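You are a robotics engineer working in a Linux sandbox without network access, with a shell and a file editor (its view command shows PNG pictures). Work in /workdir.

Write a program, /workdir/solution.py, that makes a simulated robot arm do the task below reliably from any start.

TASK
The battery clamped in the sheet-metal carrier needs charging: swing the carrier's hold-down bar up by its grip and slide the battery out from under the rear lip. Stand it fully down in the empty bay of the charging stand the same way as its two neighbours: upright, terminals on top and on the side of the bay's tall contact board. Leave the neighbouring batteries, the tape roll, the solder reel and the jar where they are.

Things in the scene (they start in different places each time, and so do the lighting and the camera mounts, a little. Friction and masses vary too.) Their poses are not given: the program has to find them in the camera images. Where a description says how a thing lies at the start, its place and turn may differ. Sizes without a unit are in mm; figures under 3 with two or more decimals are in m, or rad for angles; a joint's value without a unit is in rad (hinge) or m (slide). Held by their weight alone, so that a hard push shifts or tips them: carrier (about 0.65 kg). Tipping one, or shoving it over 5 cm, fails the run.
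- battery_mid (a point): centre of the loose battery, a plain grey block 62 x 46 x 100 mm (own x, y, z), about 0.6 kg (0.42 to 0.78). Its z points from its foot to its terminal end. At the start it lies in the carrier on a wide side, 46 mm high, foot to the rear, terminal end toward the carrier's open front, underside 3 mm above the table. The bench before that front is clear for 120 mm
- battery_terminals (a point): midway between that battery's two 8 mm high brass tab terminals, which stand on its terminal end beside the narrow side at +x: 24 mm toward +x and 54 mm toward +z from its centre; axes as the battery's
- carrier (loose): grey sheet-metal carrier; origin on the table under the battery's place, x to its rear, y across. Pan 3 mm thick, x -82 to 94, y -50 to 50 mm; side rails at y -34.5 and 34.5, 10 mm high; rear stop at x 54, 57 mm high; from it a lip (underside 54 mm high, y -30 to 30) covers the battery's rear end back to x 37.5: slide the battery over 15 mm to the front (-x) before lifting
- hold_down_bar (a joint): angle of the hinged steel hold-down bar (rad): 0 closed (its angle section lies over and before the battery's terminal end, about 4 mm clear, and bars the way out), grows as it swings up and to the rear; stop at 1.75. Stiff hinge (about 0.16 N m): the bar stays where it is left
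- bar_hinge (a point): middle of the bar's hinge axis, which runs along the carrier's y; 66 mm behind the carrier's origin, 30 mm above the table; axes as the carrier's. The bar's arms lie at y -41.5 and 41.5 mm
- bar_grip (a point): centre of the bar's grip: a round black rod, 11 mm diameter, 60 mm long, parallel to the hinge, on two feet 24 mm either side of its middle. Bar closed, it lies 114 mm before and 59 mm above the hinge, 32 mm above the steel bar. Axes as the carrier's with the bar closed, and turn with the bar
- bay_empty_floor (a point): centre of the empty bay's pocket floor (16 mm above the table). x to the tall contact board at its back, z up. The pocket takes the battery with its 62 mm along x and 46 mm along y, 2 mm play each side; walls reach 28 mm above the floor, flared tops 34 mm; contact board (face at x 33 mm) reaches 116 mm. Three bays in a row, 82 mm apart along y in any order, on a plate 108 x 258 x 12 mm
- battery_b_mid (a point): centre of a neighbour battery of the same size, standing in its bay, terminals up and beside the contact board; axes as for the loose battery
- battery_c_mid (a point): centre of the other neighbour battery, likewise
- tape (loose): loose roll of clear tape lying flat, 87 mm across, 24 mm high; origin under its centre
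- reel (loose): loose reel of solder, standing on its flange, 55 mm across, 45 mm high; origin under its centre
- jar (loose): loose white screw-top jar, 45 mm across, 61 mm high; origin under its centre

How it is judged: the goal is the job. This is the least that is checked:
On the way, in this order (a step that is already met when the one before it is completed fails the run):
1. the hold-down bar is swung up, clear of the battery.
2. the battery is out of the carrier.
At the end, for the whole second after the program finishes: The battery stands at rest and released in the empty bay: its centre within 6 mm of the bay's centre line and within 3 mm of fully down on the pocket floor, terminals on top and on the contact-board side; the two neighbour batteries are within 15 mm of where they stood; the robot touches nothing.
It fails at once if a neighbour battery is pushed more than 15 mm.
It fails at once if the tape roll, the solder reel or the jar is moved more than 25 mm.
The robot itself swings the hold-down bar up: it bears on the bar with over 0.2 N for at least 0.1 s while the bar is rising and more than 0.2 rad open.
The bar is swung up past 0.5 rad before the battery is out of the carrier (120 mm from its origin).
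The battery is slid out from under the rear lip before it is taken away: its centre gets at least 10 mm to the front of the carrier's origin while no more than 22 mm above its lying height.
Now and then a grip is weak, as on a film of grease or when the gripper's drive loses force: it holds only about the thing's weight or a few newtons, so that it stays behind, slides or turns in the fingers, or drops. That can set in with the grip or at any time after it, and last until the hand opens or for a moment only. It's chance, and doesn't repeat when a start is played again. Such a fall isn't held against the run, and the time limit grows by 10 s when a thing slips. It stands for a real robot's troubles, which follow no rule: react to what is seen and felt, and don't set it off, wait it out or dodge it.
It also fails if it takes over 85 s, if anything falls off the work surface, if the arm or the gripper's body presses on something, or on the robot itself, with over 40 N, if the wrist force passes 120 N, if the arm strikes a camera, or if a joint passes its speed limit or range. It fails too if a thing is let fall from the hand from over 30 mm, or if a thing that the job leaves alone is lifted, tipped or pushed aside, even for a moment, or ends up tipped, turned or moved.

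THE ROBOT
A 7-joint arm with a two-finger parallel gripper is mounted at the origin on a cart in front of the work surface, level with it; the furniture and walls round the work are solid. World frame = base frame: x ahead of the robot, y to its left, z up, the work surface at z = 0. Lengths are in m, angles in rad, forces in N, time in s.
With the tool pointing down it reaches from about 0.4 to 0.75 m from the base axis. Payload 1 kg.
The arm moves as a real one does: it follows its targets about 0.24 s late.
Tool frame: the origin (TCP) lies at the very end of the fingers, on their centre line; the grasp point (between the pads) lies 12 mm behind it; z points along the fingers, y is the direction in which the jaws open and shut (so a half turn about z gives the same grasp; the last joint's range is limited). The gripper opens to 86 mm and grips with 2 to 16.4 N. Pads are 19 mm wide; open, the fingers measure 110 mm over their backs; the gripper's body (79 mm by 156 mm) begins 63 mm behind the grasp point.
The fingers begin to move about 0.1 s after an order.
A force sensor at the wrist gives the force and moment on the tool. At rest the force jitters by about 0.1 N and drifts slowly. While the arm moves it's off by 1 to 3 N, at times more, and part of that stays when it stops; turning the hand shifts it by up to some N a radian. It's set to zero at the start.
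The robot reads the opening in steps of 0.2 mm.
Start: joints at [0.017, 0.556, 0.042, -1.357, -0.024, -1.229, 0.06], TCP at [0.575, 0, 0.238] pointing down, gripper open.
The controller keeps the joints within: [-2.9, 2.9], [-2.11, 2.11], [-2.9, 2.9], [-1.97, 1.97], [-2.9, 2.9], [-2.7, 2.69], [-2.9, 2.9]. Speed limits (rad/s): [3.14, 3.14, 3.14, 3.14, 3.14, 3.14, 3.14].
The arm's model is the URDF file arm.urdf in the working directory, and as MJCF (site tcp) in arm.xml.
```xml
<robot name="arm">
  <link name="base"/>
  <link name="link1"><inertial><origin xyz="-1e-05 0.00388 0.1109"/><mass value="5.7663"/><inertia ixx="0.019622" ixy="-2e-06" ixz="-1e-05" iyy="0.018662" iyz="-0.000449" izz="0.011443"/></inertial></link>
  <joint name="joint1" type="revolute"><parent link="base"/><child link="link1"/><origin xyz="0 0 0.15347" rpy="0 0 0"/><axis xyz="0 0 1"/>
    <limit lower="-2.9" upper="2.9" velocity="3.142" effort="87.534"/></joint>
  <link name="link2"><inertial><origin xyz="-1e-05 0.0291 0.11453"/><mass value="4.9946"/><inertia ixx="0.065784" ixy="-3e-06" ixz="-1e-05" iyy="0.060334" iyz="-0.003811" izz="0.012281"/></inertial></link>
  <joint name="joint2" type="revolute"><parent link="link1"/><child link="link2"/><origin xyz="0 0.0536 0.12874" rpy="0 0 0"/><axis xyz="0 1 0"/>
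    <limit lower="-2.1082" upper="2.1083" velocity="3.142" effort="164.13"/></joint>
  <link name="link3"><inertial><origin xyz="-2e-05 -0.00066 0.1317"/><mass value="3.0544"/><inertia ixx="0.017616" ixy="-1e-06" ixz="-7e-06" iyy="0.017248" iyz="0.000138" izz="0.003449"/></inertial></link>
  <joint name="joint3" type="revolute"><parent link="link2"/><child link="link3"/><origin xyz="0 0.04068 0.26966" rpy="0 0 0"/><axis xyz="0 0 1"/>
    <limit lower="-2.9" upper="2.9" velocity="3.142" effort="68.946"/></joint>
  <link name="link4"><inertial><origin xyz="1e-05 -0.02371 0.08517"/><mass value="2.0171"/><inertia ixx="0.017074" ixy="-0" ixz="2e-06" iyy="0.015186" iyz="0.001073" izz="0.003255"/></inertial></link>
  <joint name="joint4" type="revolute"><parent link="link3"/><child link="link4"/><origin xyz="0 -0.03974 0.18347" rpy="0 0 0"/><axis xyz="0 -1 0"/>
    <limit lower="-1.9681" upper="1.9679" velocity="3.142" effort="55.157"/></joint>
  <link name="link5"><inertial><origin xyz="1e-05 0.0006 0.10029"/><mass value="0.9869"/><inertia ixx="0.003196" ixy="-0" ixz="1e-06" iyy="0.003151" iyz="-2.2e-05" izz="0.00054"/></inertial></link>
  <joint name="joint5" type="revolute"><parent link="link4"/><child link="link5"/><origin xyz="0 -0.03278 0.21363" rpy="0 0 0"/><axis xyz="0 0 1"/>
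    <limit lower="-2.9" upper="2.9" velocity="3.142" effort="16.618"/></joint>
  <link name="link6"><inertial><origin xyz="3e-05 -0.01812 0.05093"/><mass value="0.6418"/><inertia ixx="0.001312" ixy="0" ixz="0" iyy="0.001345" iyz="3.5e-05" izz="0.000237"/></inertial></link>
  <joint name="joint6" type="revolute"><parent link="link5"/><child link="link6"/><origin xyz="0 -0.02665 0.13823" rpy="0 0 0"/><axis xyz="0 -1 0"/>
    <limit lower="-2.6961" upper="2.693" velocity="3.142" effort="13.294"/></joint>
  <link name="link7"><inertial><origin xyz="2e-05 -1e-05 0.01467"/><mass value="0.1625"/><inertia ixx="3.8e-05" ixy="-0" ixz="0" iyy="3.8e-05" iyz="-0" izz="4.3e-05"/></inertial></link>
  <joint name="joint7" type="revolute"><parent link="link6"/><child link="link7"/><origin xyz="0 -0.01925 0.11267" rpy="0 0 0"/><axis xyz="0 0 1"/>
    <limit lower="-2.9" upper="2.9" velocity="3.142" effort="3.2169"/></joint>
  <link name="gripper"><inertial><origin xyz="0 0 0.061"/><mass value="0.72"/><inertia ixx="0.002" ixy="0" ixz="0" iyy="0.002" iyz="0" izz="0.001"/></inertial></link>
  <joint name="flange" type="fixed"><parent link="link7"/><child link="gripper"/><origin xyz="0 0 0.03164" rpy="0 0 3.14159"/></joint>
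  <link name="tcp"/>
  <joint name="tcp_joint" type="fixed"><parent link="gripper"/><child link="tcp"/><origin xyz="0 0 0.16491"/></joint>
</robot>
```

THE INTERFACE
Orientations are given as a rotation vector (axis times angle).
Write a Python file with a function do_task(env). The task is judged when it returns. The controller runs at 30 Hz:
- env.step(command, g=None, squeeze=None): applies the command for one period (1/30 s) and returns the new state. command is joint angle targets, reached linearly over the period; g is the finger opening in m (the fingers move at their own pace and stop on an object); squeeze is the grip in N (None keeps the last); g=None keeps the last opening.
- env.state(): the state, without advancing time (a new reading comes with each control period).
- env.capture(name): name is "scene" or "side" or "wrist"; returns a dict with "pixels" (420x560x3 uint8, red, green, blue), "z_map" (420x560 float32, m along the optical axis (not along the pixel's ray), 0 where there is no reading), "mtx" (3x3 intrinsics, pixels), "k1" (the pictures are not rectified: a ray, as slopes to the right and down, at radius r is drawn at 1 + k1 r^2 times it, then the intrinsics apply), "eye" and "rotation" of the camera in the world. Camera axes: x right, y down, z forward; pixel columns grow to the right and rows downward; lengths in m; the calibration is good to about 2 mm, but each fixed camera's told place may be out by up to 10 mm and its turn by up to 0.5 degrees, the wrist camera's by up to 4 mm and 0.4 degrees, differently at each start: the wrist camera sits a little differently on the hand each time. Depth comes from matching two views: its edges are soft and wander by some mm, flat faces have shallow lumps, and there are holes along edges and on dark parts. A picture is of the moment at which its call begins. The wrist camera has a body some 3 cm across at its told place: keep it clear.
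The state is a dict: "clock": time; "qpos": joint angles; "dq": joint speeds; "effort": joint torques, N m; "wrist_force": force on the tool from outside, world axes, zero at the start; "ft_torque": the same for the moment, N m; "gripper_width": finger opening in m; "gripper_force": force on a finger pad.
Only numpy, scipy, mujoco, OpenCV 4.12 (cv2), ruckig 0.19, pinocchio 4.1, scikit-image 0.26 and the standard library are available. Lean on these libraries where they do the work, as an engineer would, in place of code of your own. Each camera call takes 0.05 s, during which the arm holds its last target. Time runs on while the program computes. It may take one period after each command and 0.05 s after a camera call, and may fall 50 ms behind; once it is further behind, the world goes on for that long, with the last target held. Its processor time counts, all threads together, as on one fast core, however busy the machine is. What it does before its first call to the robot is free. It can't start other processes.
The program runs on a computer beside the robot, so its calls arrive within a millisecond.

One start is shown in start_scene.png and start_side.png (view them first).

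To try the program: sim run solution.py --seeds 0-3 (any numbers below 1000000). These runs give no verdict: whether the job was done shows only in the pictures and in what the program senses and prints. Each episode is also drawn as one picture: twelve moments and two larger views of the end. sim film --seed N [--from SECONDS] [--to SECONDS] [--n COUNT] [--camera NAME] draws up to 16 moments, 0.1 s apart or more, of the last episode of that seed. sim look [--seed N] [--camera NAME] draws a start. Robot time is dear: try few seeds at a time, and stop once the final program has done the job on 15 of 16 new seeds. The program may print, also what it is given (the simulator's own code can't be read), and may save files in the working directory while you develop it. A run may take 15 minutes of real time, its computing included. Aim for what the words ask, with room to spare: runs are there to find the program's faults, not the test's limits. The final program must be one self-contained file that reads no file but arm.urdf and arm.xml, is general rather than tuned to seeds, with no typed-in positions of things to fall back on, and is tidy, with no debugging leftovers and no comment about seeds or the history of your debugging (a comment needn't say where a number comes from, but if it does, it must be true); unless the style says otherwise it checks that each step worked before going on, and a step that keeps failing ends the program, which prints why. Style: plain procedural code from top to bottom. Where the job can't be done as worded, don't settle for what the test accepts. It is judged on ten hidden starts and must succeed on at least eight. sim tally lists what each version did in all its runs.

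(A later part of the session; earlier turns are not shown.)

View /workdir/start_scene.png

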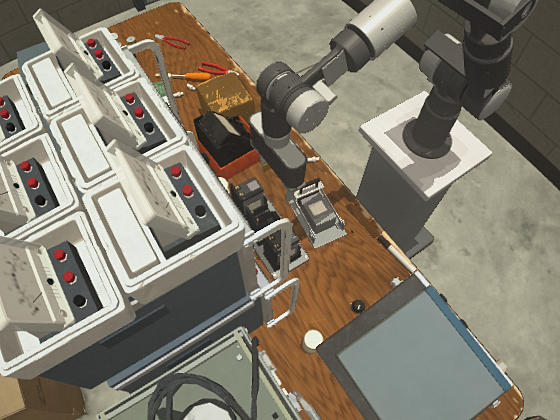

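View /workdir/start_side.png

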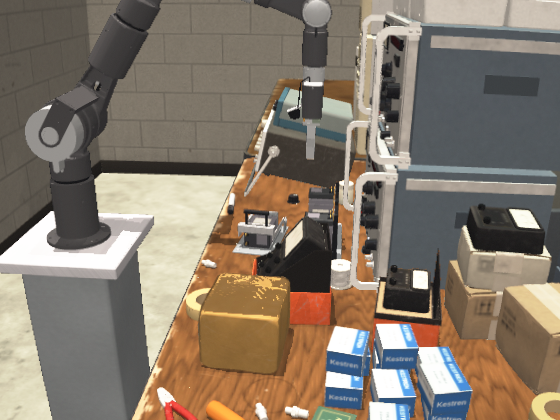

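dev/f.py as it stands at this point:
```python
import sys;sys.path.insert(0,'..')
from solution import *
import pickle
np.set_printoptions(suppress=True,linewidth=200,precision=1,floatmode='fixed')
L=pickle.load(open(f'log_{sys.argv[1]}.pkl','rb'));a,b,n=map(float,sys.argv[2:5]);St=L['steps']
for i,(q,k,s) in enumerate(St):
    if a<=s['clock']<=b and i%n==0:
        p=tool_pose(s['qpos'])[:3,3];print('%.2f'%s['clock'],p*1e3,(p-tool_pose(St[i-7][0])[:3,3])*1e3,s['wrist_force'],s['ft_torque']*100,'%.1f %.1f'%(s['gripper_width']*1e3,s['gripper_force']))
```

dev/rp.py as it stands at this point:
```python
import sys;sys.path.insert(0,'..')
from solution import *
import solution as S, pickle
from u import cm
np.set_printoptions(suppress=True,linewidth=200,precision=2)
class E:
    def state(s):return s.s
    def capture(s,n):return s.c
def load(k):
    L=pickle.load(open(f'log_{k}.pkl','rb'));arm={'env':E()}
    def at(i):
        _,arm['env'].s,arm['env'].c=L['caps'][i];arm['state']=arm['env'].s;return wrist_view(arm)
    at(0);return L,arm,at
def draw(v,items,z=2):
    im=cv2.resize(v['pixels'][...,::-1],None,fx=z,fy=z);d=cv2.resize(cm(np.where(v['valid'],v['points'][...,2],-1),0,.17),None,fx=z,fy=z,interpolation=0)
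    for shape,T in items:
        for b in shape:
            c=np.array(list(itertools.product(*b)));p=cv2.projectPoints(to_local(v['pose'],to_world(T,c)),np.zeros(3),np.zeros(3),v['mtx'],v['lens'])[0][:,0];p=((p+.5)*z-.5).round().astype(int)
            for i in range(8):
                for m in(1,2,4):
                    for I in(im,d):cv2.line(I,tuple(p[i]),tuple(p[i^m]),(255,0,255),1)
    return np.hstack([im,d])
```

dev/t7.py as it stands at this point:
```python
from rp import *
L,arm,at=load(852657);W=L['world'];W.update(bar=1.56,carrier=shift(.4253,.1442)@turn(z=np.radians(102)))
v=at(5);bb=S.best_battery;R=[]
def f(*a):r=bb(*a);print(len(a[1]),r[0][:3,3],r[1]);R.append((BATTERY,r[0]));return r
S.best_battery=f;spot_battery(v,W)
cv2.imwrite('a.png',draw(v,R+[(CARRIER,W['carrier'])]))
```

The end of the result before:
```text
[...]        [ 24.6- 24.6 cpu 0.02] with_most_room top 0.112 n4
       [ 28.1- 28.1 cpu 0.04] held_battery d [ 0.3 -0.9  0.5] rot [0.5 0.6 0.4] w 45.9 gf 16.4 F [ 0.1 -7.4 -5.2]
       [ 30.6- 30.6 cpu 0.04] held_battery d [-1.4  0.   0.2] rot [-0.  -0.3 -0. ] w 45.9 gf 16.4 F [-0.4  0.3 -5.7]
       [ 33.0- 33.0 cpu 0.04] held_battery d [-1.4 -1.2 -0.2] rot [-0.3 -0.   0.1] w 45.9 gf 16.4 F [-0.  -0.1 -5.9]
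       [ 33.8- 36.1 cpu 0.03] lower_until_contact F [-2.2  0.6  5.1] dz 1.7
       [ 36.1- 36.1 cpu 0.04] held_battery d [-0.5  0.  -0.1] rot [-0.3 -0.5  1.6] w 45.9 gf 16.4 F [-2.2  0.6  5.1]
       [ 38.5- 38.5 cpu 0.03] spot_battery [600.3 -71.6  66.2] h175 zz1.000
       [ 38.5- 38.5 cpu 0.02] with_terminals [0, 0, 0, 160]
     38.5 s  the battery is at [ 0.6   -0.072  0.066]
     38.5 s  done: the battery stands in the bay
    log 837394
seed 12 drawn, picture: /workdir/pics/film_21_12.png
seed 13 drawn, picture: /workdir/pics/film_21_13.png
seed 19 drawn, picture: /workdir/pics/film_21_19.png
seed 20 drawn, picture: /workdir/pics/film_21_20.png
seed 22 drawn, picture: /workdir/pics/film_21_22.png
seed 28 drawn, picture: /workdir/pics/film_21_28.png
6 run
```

View /workdir/pics/film_21_22.png

```bash
cd /workdir/dev; python3 f.py 864585 5.4 9.6 5; cat > t7.py <<'E'
from rp import *
L,arm,at=load(851571);W=L['world'];o=[]
held=inv(top_grasps(np.eye(4))[0])
for i,(n,s,c) in enumerate(L['caps']):
  if min(abs(s['clock']-np.array([35,38.2,42.3])))<.15:
    at(i);v,b=held_battery(arm,held);b0=v['tool']@held
    pts=v['cloud'][::3];pts=pts[~inside(to_local(b0,pts),BATTERY,.009)]
    st=fit(pts,stand_shape(W['empty']),W['stand'],v['eye'],(0,1,2,5),.006);print(st[:3,3]*1e3,np.degrees(heading(st)),W['stand'][:3,3]*1e3,np.degrees(heading(W['stand'])),arm['mount_error']*1e3)
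    o.append(draw(v,[(BATTERY,b0 if b is None else b),(stand_shape(W['empty'])[[0,11,6,10]],st)])[250:])
cv2.imwrite('a.png',np.vstack(o))
E
python3 t7.py
```

View /workdir/dev/a.png

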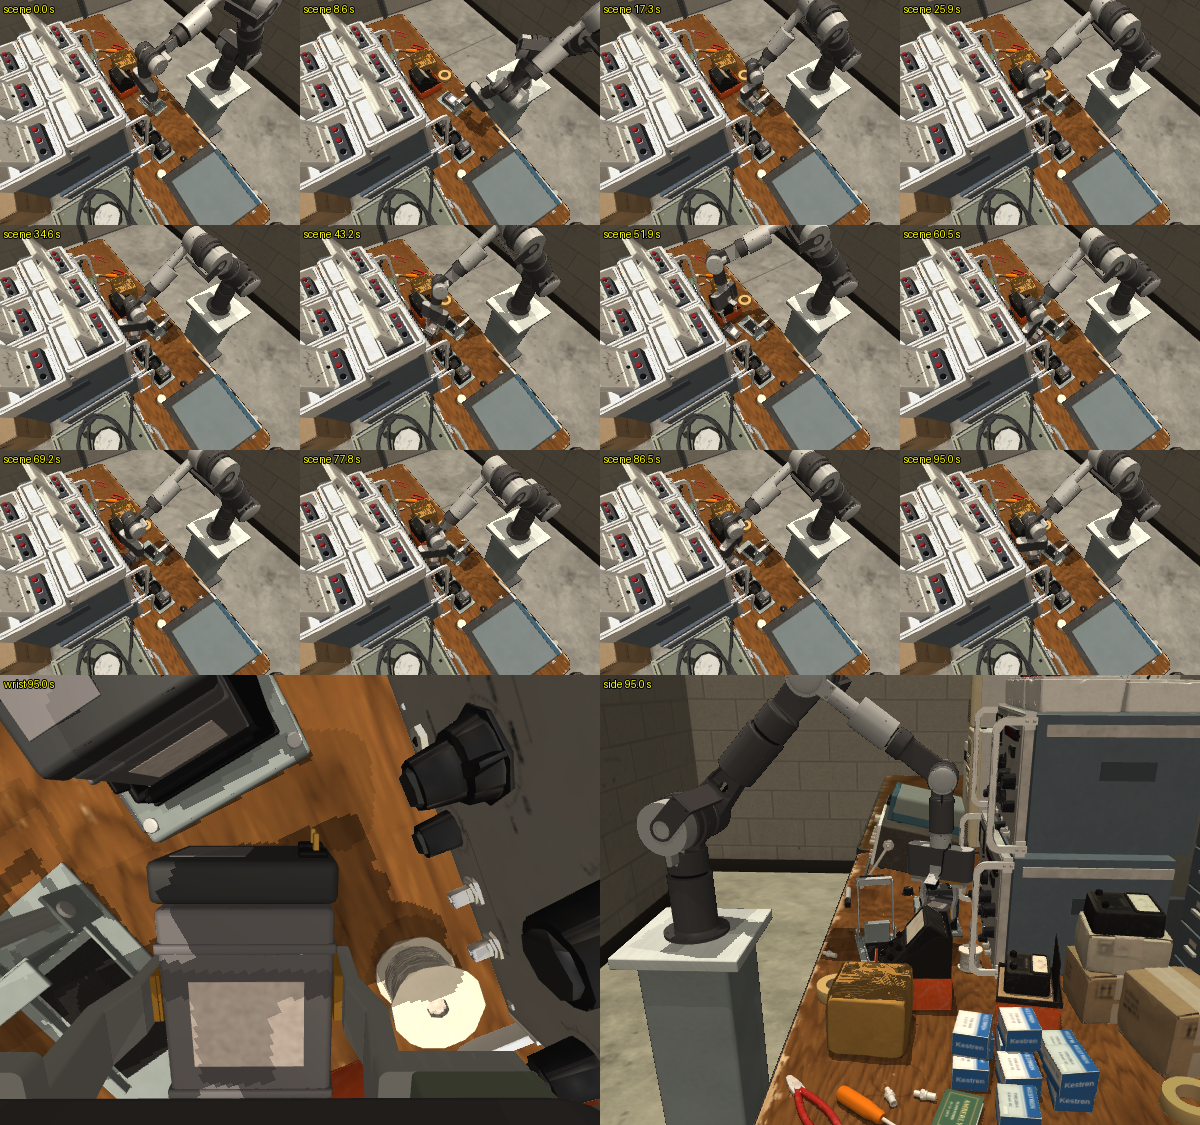

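```text
5.51 [429.5 106.2  77.8] [0.2 0.1 0.3] [0.0 0.7 0.8] [-20.3   8.4   1.7] 11.4 0.0
5.67 [429.5 106.2  77.8] [0.2 0.0 0.3] [-0.2  0.7  1.4] [-18.3   7.1   5.4] 10.8 2.5
5.84 [429.5 106.2  77.8] [0.2 0.0 0.2] [-0.1  0.7  2.0] [-15.8   6.3   5.1] 10.8 2.5
6.01 [429.3 106.2  77.8] [-0.3 -0.3 -0.4] [ 2.2  0.5 -0.0] [-21.0 -25.4  -2.3] 10.8 2.5
6.17 [427.6 108.1  79.6] [-3.5 -1.0 -4.4] [ 0.4 -0.2 -1.4] [-46.8  -3.9  -4.7] 10.8 2.5
6.34 [430.3 112.9  89.4] [-4.3 -1.9 -5.0] [ 1.1  1.5 -3.1] [-17.9   0.4   0.7] 10.8 2.5
6.51 [434.0 118.6  99.1] [-5.1 -3.1 -5.7] [-0.5 -0.8 -2.4] [-31.6   7.9   0.4] 10.8 2.5
6.67 [438.2 125.0 108.1] [-6.0 -4.6 -6.2] [-2.2 -1.0  0.1] [-41.9  40.4   3.9] 10.8 2.5
6.84 [444.0 133.0 116.3] [-5.8 -5.2 -6.4] [-0.9 -0.6 -0.4] [-45.3  32.9   3.6] 10.8 2.5
7.01 [450.2 142.0 123.4] [-5.7 -5.7 -6.5] [-1.3 -0.3  0.6] [-45.4  30.7   3.9] 10.8 2.5
7.17 [456.8 151.9 129.4] [-5.5 -5.7 -6.6] [-2.7 -2.3  1.3] [-54.3  23.1   2.3] 10.8 2.5
7.34 [463.3 164.2 133.8] [-5.8 -3.9 -6.8] [-0.2 -2.7  1.4] [-46.0  16.6   1.9] 10.8 2.5
7.51 [469.6 174.8 136.9] [-6.4 -4.2 -7.0] [-0.6 -2.0  3.1] [-49.3  30.5   2.7] 10.8 2.5
7.67 [477.1 186.0 139.5] [-6.1 -4.1 -6.3] [-1.2 -2.2  2.2] [-45.8  25.7   2.7] 10.8 2.5
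7.84 [484.8 197.6 142.8] [-5.6 -3.6 -3.4] [-1.7 -1.7  3.0] [-41.6  34.4   1.3] 10.8 2.5
8.01 [492.9 208.8 143.2] [-4.7 -3.6 -2.0] [-1.5 -1.6  4.8] [-39.7  33.3   1.6] 10.8 2.5
8.18 [500.8 220.2 140.9] [-3.9 -3.3 -1.8] [-0.8 -0.5  4.5] [-31.6  21.9   1.7] 10.8 2.5
8.34 [508.3 231.4 137.1] [-3.3 -2.7 -1.7] [-0.7 -0.6  5.3] [-22.5  12.6   1.9] 10.8 2.5
8.51 [514.6 241.2 131.9] [-3.5 -2.9 -1.9] [-0.8 -0.2  5.0] [-15.2   9.2   0.6] 10.0 2.5
8.68 [519.6 248.8 129.5] [-2.4 -1.4 -0.5] [-1.1  0.6  4.0] [-5.4  5.4  1.1] 10.0 2.5
8.84 [521.4 251.0 128.4] [-1.3 -0.3 -0.8] [0.3 0.9 0.3] [ 10.7 -13.8   4.0] 12.1 0.0
9.01 [522.2 250.9 128.4] [-0.5 -0.4 -0.8] [-0.2  0.1  0.8] [  8.0 -10.0   3.9] 24.5 0.0
9.18 [522.5 251.1 128.8] [-0.3 -0.2 -0.4] [-0.2  0.4  0.8] [ 7.7 -9.3  3.2] 25.0 0.0
9.34 [522.5 251.2 129.1] [-0.2 -0.1 -0.1] [-0.2  0.6  0.9] [ 7.9 -9.4  3.3] 25.0 0.0
9.51 [522.1 252.0 132.1] [-1.1  0.0 -0.8] [-0.2  0.6 -0.2] [ 9.3 -9.0  1.2] 25.0 0.0
[595.66 107.59   0.05] -6.073572489043824 [595.54 108.04   0.  ] -5.489253666944411 [0.52 2.48]
[595.2  107.68   0.02] -5.769255364095009 [595.54 108.04   0.  ] -5.489253666944411 [0.52 2.48]
[594.48 107.74   0.02] -5.760717408110157 [595.54 108.04   0.  ] -5.489253666944411 [0.52 2.48]
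```

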